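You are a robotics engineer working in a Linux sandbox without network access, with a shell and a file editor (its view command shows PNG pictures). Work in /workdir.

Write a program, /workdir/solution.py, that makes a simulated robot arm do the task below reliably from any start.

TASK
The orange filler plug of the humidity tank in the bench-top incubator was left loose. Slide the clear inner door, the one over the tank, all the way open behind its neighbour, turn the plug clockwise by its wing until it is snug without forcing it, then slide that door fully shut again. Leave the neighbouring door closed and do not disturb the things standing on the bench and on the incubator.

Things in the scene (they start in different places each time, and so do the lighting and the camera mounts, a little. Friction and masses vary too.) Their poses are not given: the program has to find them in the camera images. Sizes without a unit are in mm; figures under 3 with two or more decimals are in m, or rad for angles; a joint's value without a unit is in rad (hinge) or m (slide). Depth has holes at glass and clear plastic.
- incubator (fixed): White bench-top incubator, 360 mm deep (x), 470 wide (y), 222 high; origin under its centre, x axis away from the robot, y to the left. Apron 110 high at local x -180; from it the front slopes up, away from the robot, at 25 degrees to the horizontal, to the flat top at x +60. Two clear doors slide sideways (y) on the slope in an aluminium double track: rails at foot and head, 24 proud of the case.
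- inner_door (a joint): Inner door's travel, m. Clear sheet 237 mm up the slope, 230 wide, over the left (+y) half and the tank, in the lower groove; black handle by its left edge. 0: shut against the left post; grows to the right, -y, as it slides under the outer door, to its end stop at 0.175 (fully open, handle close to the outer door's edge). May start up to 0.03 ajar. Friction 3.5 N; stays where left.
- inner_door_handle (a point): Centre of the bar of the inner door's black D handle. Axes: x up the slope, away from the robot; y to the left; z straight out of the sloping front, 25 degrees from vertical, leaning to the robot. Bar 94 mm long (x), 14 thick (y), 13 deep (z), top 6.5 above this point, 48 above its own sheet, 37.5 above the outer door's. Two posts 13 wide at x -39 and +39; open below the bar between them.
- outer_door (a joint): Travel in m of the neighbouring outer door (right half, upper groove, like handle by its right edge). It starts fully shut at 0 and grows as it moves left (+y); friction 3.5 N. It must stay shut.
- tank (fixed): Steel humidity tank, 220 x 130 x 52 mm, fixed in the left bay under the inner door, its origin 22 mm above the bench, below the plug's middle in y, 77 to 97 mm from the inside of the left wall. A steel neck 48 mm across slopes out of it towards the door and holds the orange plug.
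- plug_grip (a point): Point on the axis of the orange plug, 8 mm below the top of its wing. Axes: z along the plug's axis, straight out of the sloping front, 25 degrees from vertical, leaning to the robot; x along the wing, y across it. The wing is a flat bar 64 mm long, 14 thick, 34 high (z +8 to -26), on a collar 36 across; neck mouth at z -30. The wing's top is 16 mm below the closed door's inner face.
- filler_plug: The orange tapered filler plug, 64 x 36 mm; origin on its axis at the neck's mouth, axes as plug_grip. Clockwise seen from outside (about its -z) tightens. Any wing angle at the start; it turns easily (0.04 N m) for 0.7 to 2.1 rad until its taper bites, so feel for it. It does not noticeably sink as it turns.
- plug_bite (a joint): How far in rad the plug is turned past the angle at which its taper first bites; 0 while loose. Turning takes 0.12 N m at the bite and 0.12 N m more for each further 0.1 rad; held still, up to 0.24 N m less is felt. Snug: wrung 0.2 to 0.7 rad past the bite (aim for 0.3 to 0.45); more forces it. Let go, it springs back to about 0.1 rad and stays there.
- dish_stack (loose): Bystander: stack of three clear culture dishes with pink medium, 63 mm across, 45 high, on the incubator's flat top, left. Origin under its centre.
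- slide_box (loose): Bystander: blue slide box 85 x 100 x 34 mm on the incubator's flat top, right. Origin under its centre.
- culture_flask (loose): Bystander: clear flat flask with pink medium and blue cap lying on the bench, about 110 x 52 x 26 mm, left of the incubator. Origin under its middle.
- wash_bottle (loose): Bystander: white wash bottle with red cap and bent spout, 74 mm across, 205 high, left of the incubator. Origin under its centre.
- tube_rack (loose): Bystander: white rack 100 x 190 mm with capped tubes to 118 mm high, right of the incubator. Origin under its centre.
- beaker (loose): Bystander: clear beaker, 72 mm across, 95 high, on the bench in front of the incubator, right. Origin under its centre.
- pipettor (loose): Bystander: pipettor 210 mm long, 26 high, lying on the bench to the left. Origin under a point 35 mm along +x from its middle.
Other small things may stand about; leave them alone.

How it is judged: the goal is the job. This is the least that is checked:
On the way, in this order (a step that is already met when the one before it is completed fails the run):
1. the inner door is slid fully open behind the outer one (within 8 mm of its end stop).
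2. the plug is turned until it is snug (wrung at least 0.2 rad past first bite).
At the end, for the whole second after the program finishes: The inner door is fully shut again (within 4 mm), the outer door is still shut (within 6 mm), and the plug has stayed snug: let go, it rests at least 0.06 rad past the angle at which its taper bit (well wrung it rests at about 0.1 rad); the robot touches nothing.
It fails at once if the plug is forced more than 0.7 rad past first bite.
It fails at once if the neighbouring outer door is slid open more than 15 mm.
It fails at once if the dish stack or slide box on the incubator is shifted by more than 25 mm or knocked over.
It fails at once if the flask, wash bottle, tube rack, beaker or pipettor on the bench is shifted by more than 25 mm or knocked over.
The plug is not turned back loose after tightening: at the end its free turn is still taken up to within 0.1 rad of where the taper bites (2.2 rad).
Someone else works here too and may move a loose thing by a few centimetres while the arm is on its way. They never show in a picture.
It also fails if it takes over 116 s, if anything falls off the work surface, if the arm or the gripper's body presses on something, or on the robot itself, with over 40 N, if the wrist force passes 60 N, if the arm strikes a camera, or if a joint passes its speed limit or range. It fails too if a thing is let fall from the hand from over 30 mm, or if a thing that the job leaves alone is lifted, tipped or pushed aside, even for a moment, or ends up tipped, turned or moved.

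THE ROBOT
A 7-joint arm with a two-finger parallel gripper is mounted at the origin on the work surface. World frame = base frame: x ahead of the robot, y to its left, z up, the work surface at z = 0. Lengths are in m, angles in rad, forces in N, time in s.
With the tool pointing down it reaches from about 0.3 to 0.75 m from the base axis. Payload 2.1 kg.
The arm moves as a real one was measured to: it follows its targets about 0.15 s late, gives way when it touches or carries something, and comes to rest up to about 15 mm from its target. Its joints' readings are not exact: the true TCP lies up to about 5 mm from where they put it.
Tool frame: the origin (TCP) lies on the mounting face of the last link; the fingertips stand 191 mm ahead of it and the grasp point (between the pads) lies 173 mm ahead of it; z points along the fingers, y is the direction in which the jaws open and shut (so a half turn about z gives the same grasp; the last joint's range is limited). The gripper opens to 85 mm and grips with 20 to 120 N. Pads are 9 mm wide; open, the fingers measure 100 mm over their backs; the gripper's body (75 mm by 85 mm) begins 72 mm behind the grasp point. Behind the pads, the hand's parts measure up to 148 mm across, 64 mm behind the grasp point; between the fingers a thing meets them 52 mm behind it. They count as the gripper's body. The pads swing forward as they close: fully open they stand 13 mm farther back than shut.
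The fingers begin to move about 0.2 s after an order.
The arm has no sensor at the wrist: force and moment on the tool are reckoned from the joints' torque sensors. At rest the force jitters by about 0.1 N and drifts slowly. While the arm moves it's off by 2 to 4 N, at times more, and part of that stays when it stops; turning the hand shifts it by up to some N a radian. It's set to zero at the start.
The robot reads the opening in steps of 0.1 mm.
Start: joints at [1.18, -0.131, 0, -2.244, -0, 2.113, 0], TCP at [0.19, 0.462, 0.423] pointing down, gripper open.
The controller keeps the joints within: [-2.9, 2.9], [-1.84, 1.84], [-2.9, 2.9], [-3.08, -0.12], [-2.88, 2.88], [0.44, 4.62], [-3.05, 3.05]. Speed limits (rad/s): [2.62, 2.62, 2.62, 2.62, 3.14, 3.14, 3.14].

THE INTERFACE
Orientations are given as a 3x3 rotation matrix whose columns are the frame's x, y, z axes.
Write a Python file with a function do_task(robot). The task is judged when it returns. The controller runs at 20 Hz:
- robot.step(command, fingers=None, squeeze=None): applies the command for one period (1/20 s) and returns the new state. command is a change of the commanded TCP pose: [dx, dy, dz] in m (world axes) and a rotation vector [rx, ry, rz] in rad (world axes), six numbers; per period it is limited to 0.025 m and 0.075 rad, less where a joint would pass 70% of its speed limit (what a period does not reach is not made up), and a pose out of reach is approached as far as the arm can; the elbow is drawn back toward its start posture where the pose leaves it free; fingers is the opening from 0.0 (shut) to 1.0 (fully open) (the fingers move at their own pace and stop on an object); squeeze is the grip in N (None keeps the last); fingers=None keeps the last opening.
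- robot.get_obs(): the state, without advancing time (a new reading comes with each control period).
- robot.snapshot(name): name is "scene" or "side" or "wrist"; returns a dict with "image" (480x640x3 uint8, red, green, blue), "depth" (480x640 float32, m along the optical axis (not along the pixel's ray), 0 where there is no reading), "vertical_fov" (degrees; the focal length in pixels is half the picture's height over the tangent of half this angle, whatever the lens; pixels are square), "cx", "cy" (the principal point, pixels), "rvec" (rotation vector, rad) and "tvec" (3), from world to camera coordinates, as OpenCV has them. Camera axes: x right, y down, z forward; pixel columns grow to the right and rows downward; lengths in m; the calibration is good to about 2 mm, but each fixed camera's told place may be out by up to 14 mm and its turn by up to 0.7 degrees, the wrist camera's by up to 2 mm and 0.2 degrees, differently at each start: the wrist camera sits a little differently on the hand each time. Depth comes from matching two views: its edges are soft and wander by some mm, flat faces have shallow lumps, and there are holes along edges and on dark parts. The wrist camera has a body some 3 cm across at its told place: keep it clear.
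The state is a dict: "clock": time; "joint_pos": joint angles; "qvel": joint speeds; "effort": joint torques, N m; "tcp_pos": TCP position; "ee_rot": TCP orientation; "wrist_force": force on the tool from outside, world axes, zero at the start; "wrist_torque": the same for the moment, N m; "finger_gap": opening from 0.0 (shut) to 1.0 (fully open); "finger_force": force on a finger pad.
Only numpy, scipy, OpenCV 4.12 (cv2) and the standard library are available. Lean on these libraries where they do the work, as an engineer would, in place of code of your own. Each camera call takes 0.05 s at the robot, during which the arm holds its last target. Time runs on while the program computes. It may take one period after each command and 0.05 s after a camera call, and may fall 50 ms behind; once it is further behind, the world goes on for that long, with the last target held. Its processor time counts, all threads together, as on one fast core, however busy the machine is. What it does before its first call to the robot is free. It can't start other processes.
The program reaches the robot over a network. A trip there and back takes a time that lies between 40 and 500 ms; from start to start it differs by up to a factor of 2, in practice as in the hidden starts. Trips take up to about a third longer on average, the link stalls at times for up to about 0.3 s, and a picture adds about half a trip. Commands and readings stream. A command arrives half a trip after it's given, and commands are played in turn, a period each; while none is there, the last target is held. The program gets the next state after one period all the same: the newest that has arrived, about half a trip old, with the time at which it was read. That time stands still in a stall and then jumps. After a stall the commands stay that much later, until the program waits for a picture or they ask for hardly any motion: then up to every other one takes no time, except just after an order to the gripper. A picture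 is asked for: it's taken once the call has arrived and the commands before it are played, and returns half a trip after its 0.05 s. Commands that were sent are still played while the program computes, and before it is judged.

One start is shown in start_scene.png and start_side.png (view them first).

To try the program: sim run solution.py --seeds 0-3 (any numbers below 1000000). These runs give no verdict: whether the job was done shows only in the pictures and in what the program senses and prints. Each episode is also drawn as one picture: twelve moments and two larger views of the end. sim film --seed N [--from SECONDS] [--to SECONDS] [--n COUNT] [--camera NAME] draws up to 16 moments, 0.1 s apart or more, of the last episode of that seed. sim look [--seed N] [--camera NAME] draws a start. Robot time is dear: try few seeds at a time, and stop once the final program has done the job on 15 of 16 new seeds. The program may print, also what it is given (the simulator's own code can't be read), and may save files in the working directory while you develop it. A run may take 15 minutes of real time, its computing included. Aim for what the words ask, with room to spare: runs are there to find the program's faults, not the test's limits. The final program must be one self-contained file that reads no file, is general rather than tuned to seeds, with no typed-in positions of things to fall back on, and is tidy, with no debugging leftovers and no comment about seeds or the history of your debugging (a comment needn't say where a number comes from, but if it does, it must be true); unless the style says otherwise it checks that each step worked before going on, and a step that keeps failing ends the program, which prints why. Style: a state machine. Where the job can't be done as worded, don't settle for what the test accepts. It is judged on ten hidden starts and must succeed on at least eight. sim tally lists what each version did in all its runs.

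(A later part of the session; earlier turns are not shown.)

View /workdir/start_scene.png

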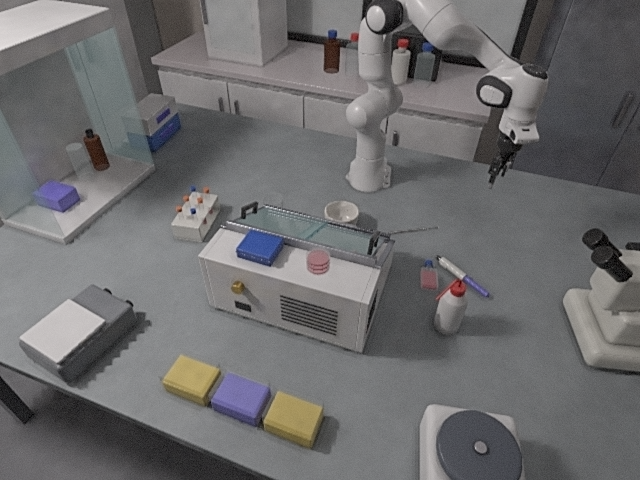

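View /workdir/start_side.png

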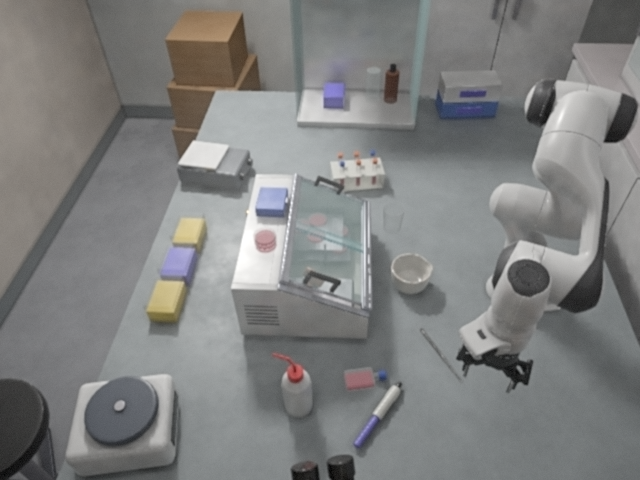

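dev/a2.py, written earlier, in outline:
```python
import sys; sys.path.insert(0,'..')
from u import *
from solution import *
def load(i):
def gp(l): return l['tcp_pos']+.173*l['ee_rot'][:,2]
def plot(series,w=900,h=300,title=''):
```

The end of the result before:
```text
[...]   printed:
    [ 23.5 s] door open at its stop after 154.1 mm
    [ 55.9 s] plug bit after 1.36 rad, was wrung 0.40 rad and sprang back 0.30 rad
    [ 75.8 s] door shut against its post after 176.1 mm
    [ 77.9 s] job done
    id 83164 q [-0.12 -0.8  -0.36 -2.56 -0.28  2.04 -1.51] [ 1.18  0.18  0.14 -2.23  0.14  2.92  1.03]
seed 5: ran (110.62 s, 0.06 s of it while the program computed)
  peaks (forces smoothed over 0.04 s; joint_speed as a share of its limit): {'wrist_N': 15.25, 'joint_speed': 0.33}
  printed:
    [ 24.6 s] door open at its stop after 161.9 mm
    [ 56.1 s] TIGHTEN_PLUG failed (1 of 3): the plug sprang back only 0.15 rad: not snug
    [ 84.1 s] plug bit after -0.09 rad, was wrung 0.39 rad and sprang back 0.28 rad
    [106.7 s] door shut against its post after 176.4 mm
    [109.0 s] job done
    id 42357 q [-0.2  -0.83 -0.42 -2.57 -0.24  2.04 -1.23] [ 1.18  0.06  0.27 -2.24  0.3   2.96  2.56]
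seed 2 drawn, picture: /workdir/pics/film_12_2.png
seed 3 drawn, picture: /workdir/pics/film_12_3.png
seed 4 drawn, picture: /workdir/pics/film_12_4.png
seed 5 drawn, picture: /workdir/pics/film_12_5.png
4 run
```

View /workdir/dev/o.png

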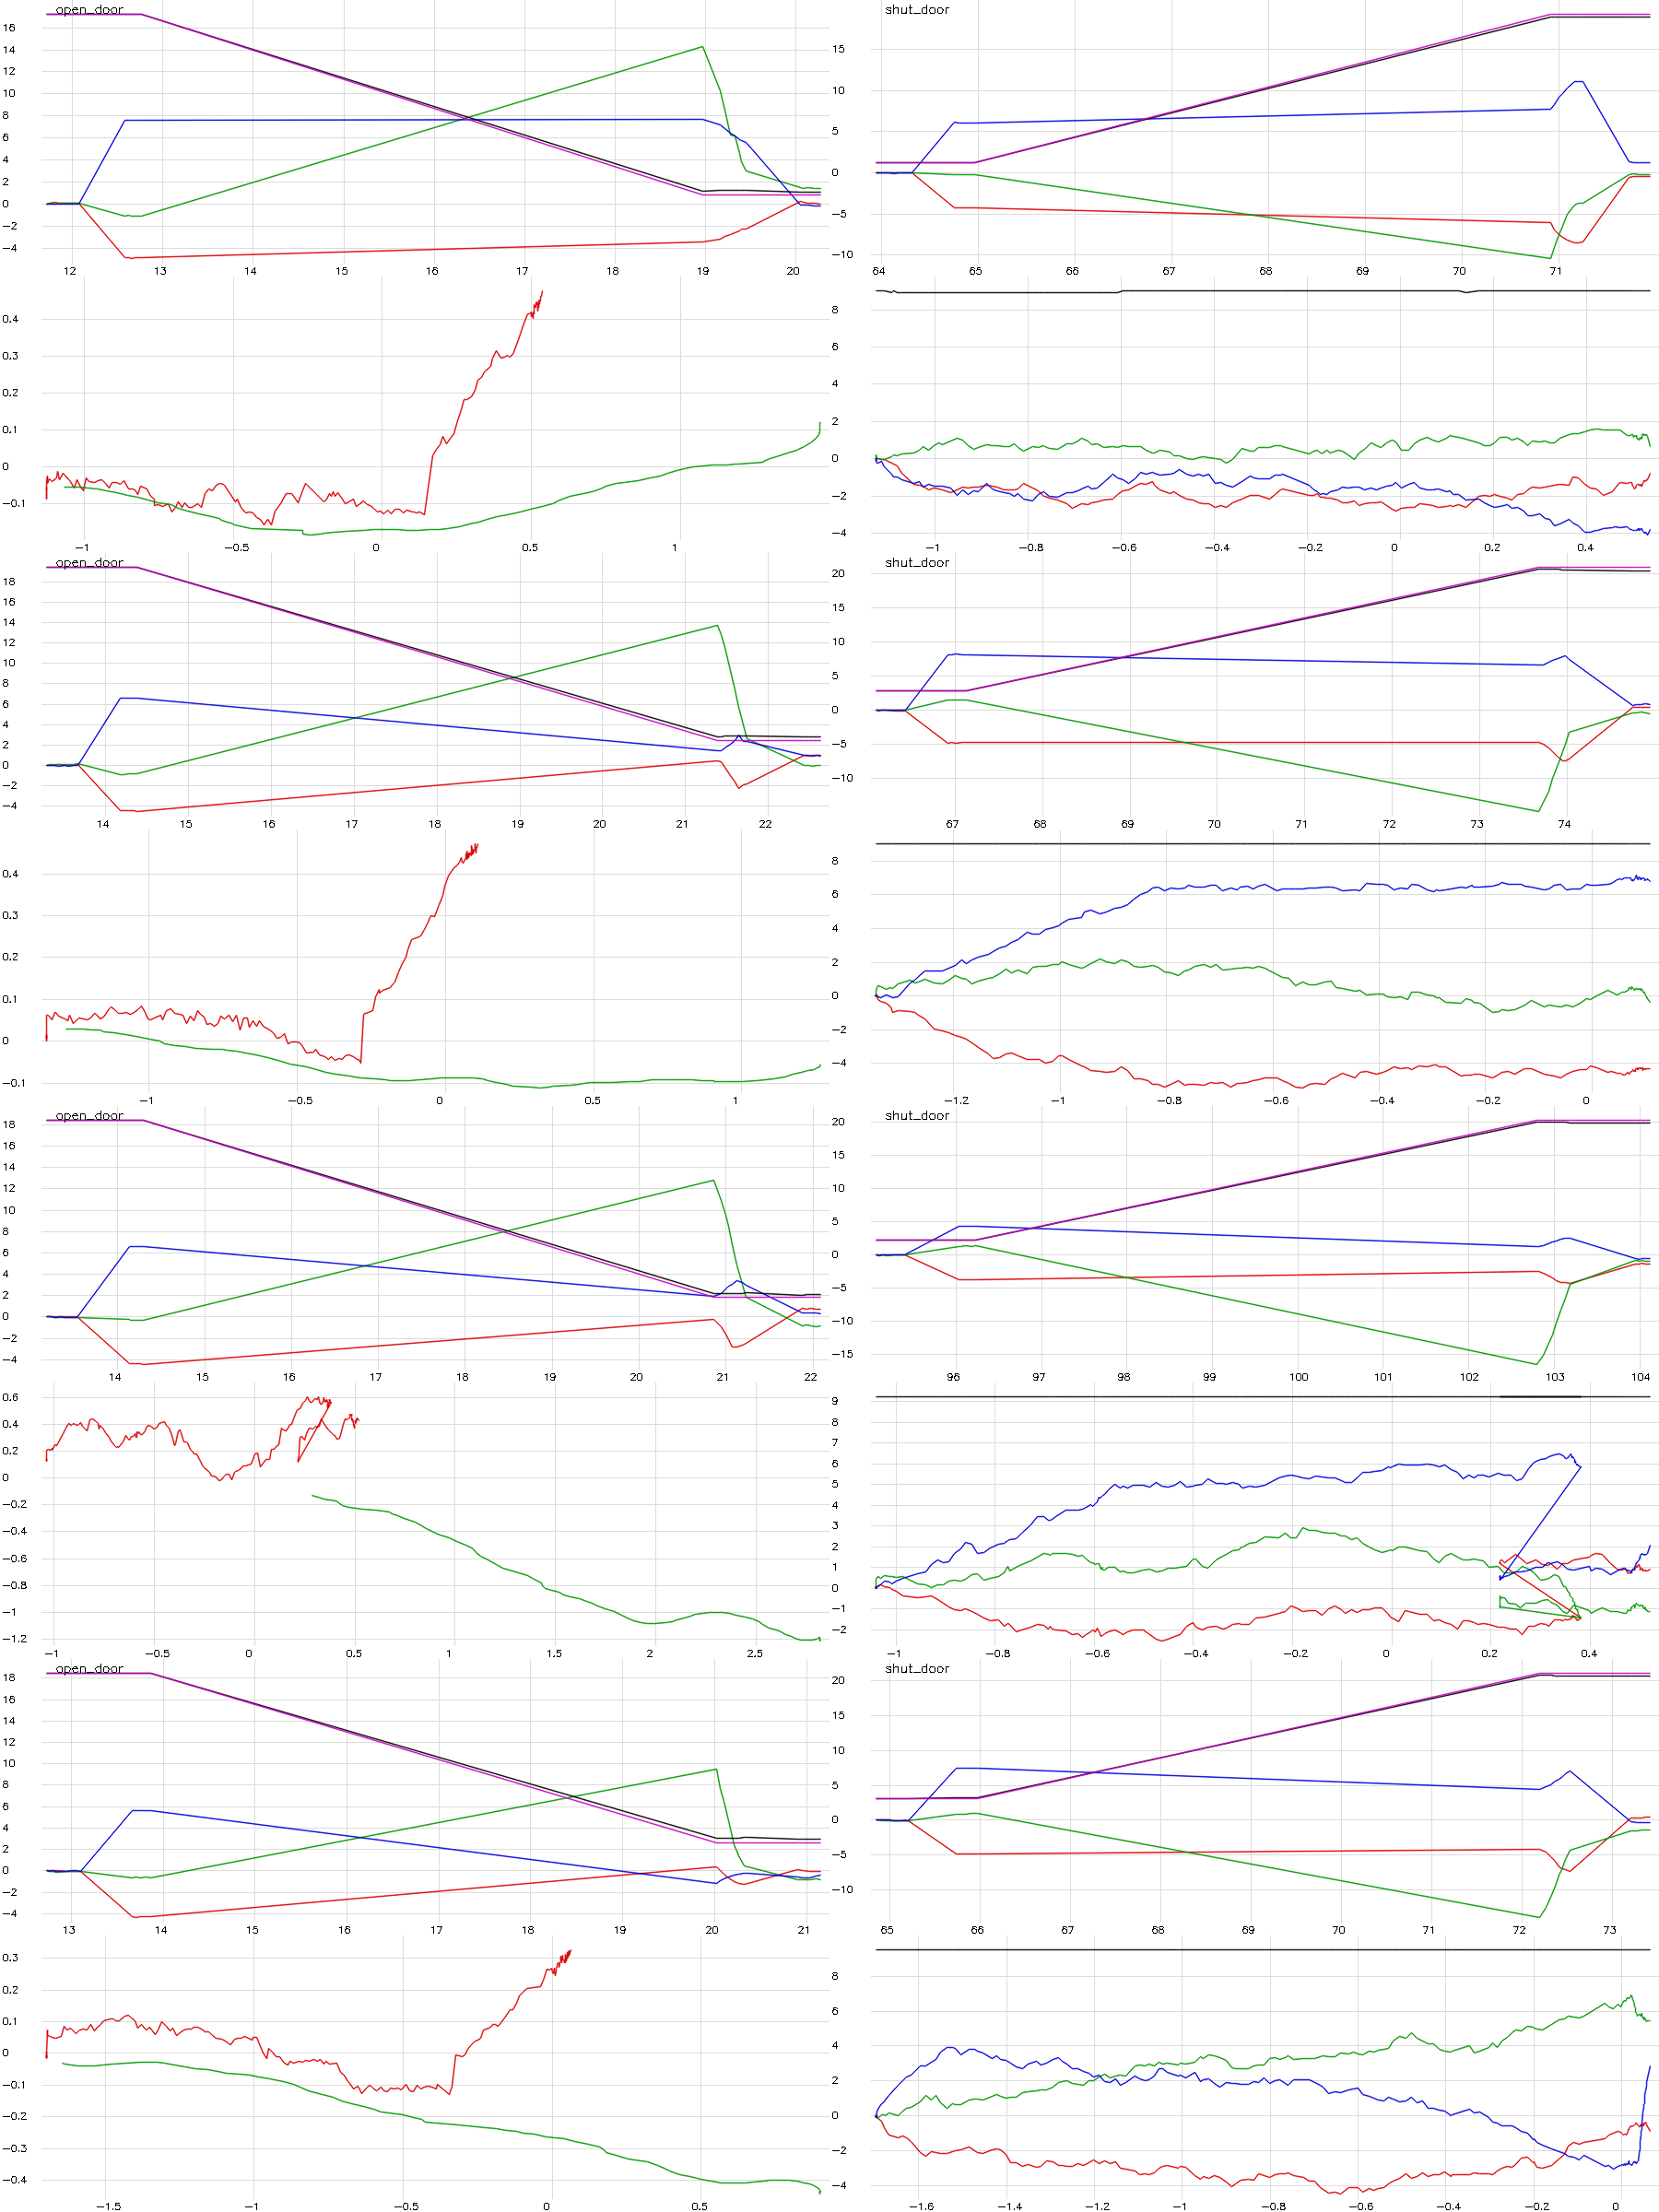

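```bash
cd /workdir/dev; cat > a3.py <<'E'
from a2 import *
import itertools
rows=[]
for i in sys.argv[1:]:
    d,F=load(i); L=d['log']
    key=lambda l:'w' if 'wring' in l['tag'] else 's' if 'spin_to' in l['tag'] and 'rehe' in l['tag'] else ''
    segs=[(k,list(g)) for k,g in itertools.groupby(L,key) if k]
    sp=lambda S:np.array([F.spin_of(l['ee_rot'],l['spin']) for l in S]); tw=lambda S:np.array([-l['wrist_torque']@l['ee_rot'][:,2] for l in S])
    for j,(k,S) in enumerate(segs):
        if k!='w': continue
        t=np.array([l['clock'] for l in S]); s=sp(S); m=(s>s[0]+.05)&(s<s[-1]-.07); q=np.array([l['joint_pos'][6] for l in S])
        rows.append(np.hstack([plot([(sp(x),tw(x)) for _,x in segs[j-2:j+1][::-1]],title=i),plot([(s[m],(s-.25*t)[m]-(s-.25*t)[m][0]),(s[m],(q-.25*t)[m]-(q-.25*t)[m][0])])]))
        print(i,'lag end',S[-1]['spin']-s[-1],'ff',[round(l['finger_force'],1) for l in S[::12]])
    for s in d['shots']:
        if 'plug' in s['tag'] or 'rehe' in s['tag']:
            l=L[s['i']]
            try: print(s['tag'],find_wing(s,F),'hand %.3f'%F.spin_of(l['ee_rot'],l['spin']),F.to_local(gp(l)))
            except StepFailed as e: print(s['tag'],e)
cv2.imwrite('o.png',np.vstack(rows))
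S=[s for s in d['shots'] if s['tag'].startswith('tighten')][:3]
cv2.imwrite('o2.png',np.vstack([np.hstack([s['image'][...,::-1] for s in S]),np.hstack([dcol(F.to_local(cloud(s))[...,2],-.06,.02)*(s['depth']>0)[...,None].astype(np.uint8) for s in S])]))
E
python3 a3.py 16904 27151 83164 42357; head -62 log.txt
```

View /workdir/dev/o.png

View /workdir/dev/o2.png

```text
16904 lag end 0.03757149788953651 ff [119.9, 119.8, 119.7, 119.7, 119.7, 119.6, 119.6, 119.6, 119.6, 119.5, 119.7, 120.0, 120.3, 120.4, 120.4]
find_plug/look Bar(top=array([ 0.1631,  0.1222, -0.0126]), spin=np.float64(-1.1256390414738298), length=np.float64(0.059794926197591594)) hand -0.001 [0.1735 0.1225 0.1096]
rehearse_turn/look Bar(top=array([ 0.1635,  0.1217, -0.0125]), spin=np.float64(-1.1372940019890994), length=np.float64(0.0596962426752544)) hand 1.467 [0.1721 0.1238 0.1084]
rehearse_turn/look Bar(top=array([ 0.1623,  0.1227, -0.0125]), spin=np.float64(-1.1279045308536033), length=np.float64(0.05991641076994988)) hand -1.102 [0.1725 0.1271 0.1106]
tighten_plug/clamp/set_gap/look Bar(top=array([ 0.1602,  0.1219, -0.0129]), spin=np.float64(-1.196006201484297), length=np.float64(0.0573853438548999)) hand -1.127 [ 0.1614  0.1225 -0.0187]
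tighten_plug/wring/look Bar(top=array([ 0.1603,  0.1251, -0.0128]), spin=np.float64(0.4166662400253145), length=np.float64(0.055915536575366215)) hand 0.537 [ 0.1611  0.1234 -0.0186]
tighten_plug/let_go/set_gap/look Bar(top=array([ 0.161 ,  0.1232, -0.0129]), spin=np.float64(0.2523136932158163), length=np.float64(0.05977029660728666)) hand 0.561 [ 0.1631  0.1206 -0.0195]
tighten_plug/look Bar(top=array([ 0.1627,  0.1226, -0.0125]), spin=np.float64(0.2521369535267124), length=np.float64(0.05856729522188798)) hand 0.581 [0.173  0.1249 0.109 ]
27151 lag end 0.04876403142282648 ff [118.8, 118.9, 119.1, 119.4, 119.7, 119.9, 119.9, 119.9, 119.9, 120.1, 120.5, 120.7, 120.7, 120.8]
find_plug/look Bar(top=array([ 0.1524,  0.1318, -0.0085]), spin=np.float64(-1.33311583788019), length=np.float64(0.05881419577592843)) hand -0.001 [0.1594 0.1358 0.1148]
rehearse_turn/look Bar(top=array([ 0.153 ,  0.1333, -0.0084]), spin=np.float64(-1.347474727408121), length=np.float64(0.05930063354374068)) hand 1.263 [0.1583 0.1322 0.1137]
rehearse_turn/look Bar(top=array([ 0.1528,  0.1312, -0.0085]), spin=np.float64(-1.3484733330503917), length=np.float64(0.06011697332680121)) hand -1.317 [0.1571 0.1321 0.1139]
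tighten_plug/clamp/set_gap/look Bar(top=array([ 0.1527,  0.1315, -0.0083]), spin=np.float64(-1.3757078347832217), length=np.float64(0.05829133981995818)) hand -1.347 [ 0.1523  0.1326 -0.0146]
tighten_plug/wring/look Bar(top=array([ 0.1492,  0.1345, -0.0082]), spin=np.float64(-0.02591989833211894), length=np.float64(0.05654689901418118)) hand 0.109 [ 0.1515  0.1337 -0.0148]
tighten_plug/let_go/set_gap/look Bar(top=array([ 0.1509,  0.1337, -0.0083]), spin=np.float64(-0.1399127154827422), length=np.float64(0.06065066855678754)) hand 0.132 [ 0.1529  0.1318 -0.0151]
tighten_plug/look Bar(top=array([ 0.1519,  0.1322, -0.0084]), spin=np.float64(-0.17113459179229373), length=np.float64(0.0600018511371474)) hand 0.136 [0.1634 0.133  0.1136]
83164 lag end 0.04989789018940674 ff [118.2, 118.2, 118.4, 118.5, 118.5, 118.4, 118.4, 118.3, 118.3, 118.2, 118.1, 118.2, 118.5, 118.7, 118.7, 118.9, 119.4]
find_plug/look Bar(top=array([ 0.1634,  0.1298, -0.0164]), spin=np.float64(1.4465854025038007), length=np.float64(0.05910578692992664)) hand -0.001 [0.171  0.1383 0.1068]
rehearse_turn/look Bar(top=array([ 0.1639,  0.1314, -0.0162]), spin=np.float64(1.444998854228274), length=np.float64(0.05756303995301194)) hand 0.898 [0.1701 0.1303 0.1057]
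rehearse_turn/look Bar(top=array([ 0.1645,  0.1293, -0.0162]), spin=np.float64(1.4458112330240356), length=np.float64(0.05881677675678386)) hand -1.669 [0.17   0.1318 0.1059]
tighten_plug/clamp/set_gap/look Bar(top=array([ 0.1639,  0.1288, -0.0158]), spin=np.float64(1.4195045068089258), length=np.float64(0.05802094432831916)) hand -1.698 [ 0.1639  0.1301 -0.0228]
tighten_plug/wring/look Bar(top=array([ 0.1594,  0.132 , -0.0157]), spin=np.float64(-0.04507629542432667), length=np.float64(0.054333894564418075)) hand 0.064 [ 0.1625  0.1312 -0.0228]
tighten_plug/let_go/set_gap/look Bar(top=array([ 0.1619,  0.1312, -0.0159]), spin=np.float64(-0.20262024209865181), length=np.float64(0.060167721703745264)) hand 0.087 [ 0.1645  0.1302 -0.0232]
tighten_plug/look Bar(top=array([ 0.1628,  0.1305, -0.0162]), spin=np.float64(-0.23620465814756209), length=np.float64(0.060017334516220364)) hand 0.089 [0.1753 0.1332 0.1053]
42357 lag end 0.04255351292682863 ff [118.3, 118.3, 118.5, 118.7, 118.8, 118.9, 119.0, 119.0, 119.0, 119.0, 119.1, 119.3, 119.3, 119.4]
42357 lag end 0.047835948421637964 ff [118.5, 118.5, 118.9, 119.2, 119.3, 119.4, 119.5]
find_plug/look Bar(top=array([ 0.1508,  0.1254, -0.0097]), spin=np.float64(-1.0426964654052788), length=np.float64(0.05807732589288966)) hand -0.000 [0.1569 0.1284 0.1145]
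rehearse_turn/look Bar(top=array([ 0.1539,  0.1277, -0.0097]), spin=np.float64(-1.0315209418124789), length=np.float64(0.05861241944449848)) hand 1.557 [0.1558 0.1247 0.1136]
rehearse_turn/look Bar(top=array([ 0.1516,  0.1231, -0.0096]), spin=np.float64(-1.0421346782031866), length=np.float64(0.0592071747835064)) hand -1.027 [0.1553 0.124  0.1134]
tighten_plug/clamp/set_gap/look Bar(top=array([ 0.1488,  0.123 , -0.0097]), spin=np.float64(-1.1256295903285114), length=np.float64(0.0549143012358438)) hand -1.041 [ 0.1524  0.1257 -0.0158]
tighten_plug/wring/look Bar(top=array([ 0.1481,  0.1293, -0.0095]), spin=np.float64(0.2739639544202146), length=np.float64(0.05350341249828357)) hand 0.382 [ 0.1521  0.1267 -0.0158]
tighten_plug/let_go/set_gap/look Bar(top=array([ 0.1516,  0.1333, -0.0098]), spin=np.float64(0.244435500317302), length=np.float64(0.060613776518980804)) hand 0.399 [ 0.1527  0.1247 -0.0164]
tighten_plug/look Bar(top=array([ 0.151 ,  0.1268, -0.0096]), spin=np.float64(0.23673367851565974), length=np.float64(0.059630452209766496)) hand 0.411 [0.1634 0.1268 0.1124]
find_plug/look Bar(top=array([ 0.1507,  0.1259, -0.0097]), spin=np.float64(0.23175950721141092), length=np.float64(0.0596420451706669)) hand 0.011 [0.1629 0.1254 0.1121]
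rehearse_turn/look Bar(top=array([ 0.1553,  0.1251, -0.0096]), spin=np.float64(0.23321789095743295), length=np.float64(0.05950456171869998)) hand 2.822 [0.1605 0.1247 0.112 ]
rehearse_turn/look Bar(top=array([ 0.1512,  0.1263, -0.0096]), spin=np.float64(0.220794087951512), length=np.float64(0.06026224140449721)) hand 0.234 [0.1574 0.1249 0.1114]
tighten_plug/clamp/set_gap/look Bar(top=array([ 0.1477,  0.1288, -0.0097]), spin=np.float64(0.13205744327782387), length=np.float64(0.05490552484082568)) hand 0.219 [ 0.1535  0.1263 -0.0162]
tighten_plug/wring/look Bar(top=array([ 0.1487,  0.1299, -0.0097]), spin=np.float64(0.41079826643668316), length=np.float64(0.055350750065639914)) hand 0.520 [ 0.1534  0.1261 -0.0162]
tighten_plug/let_go/set_gap/look Bar(top=array([ 0.1516,  0.1332, -0.0097]), spin=np.float64(0.25496150143286433), length=np.float64(0.06034877088065817)) hand 0.543 [ 0.1532  0.125  -0.0168]
tighten_plug/look Bar(top=array([ 0.1509,  0.1268, -0.0096]), spin=np.float64(0.2386140130925294), length=np.float64(0.05935972223606908)) hand 0.554 [0.1639 0.1273 0.1124]
0.7 find_doors/view_both_handles/move gap 85.0 [-246.0945  474.5351  268.6111]
3.4 find_doors/view_both_handles gap 85.0 [126.5404  37.1157 290.0899]
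4.2 open_door/view_handle/hover/move gap 85.0 [143.3753  18.9242 289.6459]
5.7 open_door/view_handle gap 85.0 [177.1253 136.7071 154.5449]
6.5 open_door/slide_door/reach gap 85.0 [194.4163 168.2679 115.7718]
6.6 open_door/slide_door/reach/move gap 85.0 [194.4086 168.2993 115.7769]
7.3 open_door/slide_door/reach/settle gap 46.0 [173.1503 170.4492  97.8346]
8.9 open_door/slide_door/reach/move gap 46.0 [162.8123 172.5822  83.9721]
10.0 open_door/slide_door/reach/settle gap 46.0 [159.4909 171.1075  65.1627]
11.7 open_door/slide_door/clamp/set_gap gap 46.0 [161.9273 172.579   54.9929]
12.8 open_door/slide_door gap 11.5 [162.1683 172.7352  55.2137]
18.6 open_door/slide_door/move gap 11.5 [164.9203  12.1375  53.8004]
19.0 open_door/slide_door/let_go/set_gap gap 11.5 [164.9264  11.8859  53.7918]
20.3 open_door/slide_door/let_go/move gap 46.0 [165.7316  10.958   53.6291]
21.6 open_door/slide_door/view_handle/hover/move gap 46.0 [175.1127  11.8354  78.0645]
21.8 open_door/slide_door/view_handle gap 46.0 [176.8311  12.0785  93.78  ]
22.6 find_plug/hover/move gap 46.0 [203.7656  15.1421 113.6504]
23.3 find_plug gap 46.0 [190.8271  71.4371 110.9641]
24.2 rehearse_turn/hover/move gap 46.0 [173.4945 122.5291 109.5736]
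24.4 rehearse_turn/spin_to gap 46.0 [173.4988 122.5258 109.5768]
26.6 rehearse_turn gap 46.0 [171.8159 124.4689 108.1708]
27.5 rehearse_turn/spin_to gap 46.0 [172.119  123.9181 108.4225]
32.1 rehearse_turn gap 46.0 [172.7328 126.1523 110.4567]
33.0 tighten_plug/spin_to gap 46.0 [172.5227 127.1305 110.5776]
33.4 tighten_plug/reach gap 46.0 [172.5945 126.8692 110.5746]
33.5 tighten_plug/reach/move gap 46.0 [172.6175 126.8186 110.5875]
34.8 tighten_plug/reach/settle gap 46.0 [160.6713 121.674   32.9814]
35.6 tighten_plug/reach/move gap 46.0 [163.5704 122.6027  15.3424]
37.1 tighten_plug/reach/settle gap 46.0 [161.6829 122.7964 -13.3435]
38.8 tighten_plug/clamp/set_gap gap 46.0 [162.8432 121.7809 -19.219 ]
39.8 tighten_plug/wring gap 9.0 [161.3877 122.5361 -18.6619]
49.0 tighten_plug/let_go/set_gap gap 9.0 [161.0977 123.348  -18.591 ]
50.0 tighten_plug/let_go/move gap 46.0 [163.0299 120.9421 -19.4894]
52.0 tighten_plug gap 46.0 [179.3605 126.8099  80.9907]
52.9 shut_door/view_handle/hover/spin_to gap 46.0 [173.0361 124.8537 109.0553]
54.1 shut_door/view_handle/hover/move gap 46.0 [173.2321 123.923  108.9733]
54.9 shut_door/view_handle gap 46.0 [188.1967  68.98   107.6729]
55.7 shut_door/slide_door/reach gap 46.0 [206.2271  14.3824 113.3979]
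55.7 shut_door/slide_door/reach/move gap 46.0 [206.231   14.3119 113.3983]
56.4 shut_door/slide_door/reach/settle gap 46.0 [198.7056  14.0177 106.7113]
59.7 shut_door/slide_door/reach/move gap 46.0 [165.0034  12.9592  83.3462]
60.9 shut_door/slide_door/reach/settle gap 46.0 [158.7292  12.9154  65.254 ]
63.9 shut_door/slide_door/clamp/set_gap gap 46.0 [164.9421  12.7562  53.2893]
65.0 shut_door/slide_door gap 11.5 [165.0912  12.8119  53.4967]
70.5 shut_door/slide_door/move gap 11.5 [162.0862 189.3035  55.1141]
70.9 shut_door/slide_door/let_go/set_gap gap 11.5 [162.1733 189.3005  55.0891]
72.0 shut_door/slide_door/let_go/move gap 46.0 [165.5975 189.0616  53.0795]
73.3 shut_door/slide_door/view_handle/hover/move gap 46.0 [177.5345 195.6129  76.5944]
73.5 shut_door/slide_door/view_handle gap 46.0 [180.1803 196.4891  99.7105]
74.3 check_doors/view_both_handles/move gap 46.0 [206.9468 186.9274 112.3285]
75.5 check_doors/view_both_handles gap 46.0 [178.2642  48.3182 255.3299]
0.8 find_doors/view_both_handles/move gap 85.0 [-163.0244  581.5815  229.8761]
3.7 find_doors/view_both_handles gap 85.0 [124.7869  50.8954 288.0181]
4.6 open_door/view_handle/hover/move gap 85.0 [143.105   21.2247 289.5328]
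6.1 open_door/view_handle gap 85.0 [172.438  165.4274 146.2433]
7.0 open_door/slide_door/reach gap 85.0 [183.3958 191.87   118.952 ]
7.0 open_door/slide_door/reach/move gap 85.0 [183.395  191.871  118.9522]
7.7 open_door/slide_door/reach/settle gap 46.6 [171.5859 193.6493 109.8284]
9.5 open_door/slide_door/reach/move gap 46.0 [151.84   195.2726  88.9005]
10.7 open_door/slide_door/reach/settle gap 46.0 [148.5203 194.048   70.2398]
13.3 open_door/slide_door/clamp/set_gap gap 46.0 [151.1828 194.6696  59.5556]
14.4 open_door/slide_door gap 11.5 [151.3908 195.1139  59.8072]
```

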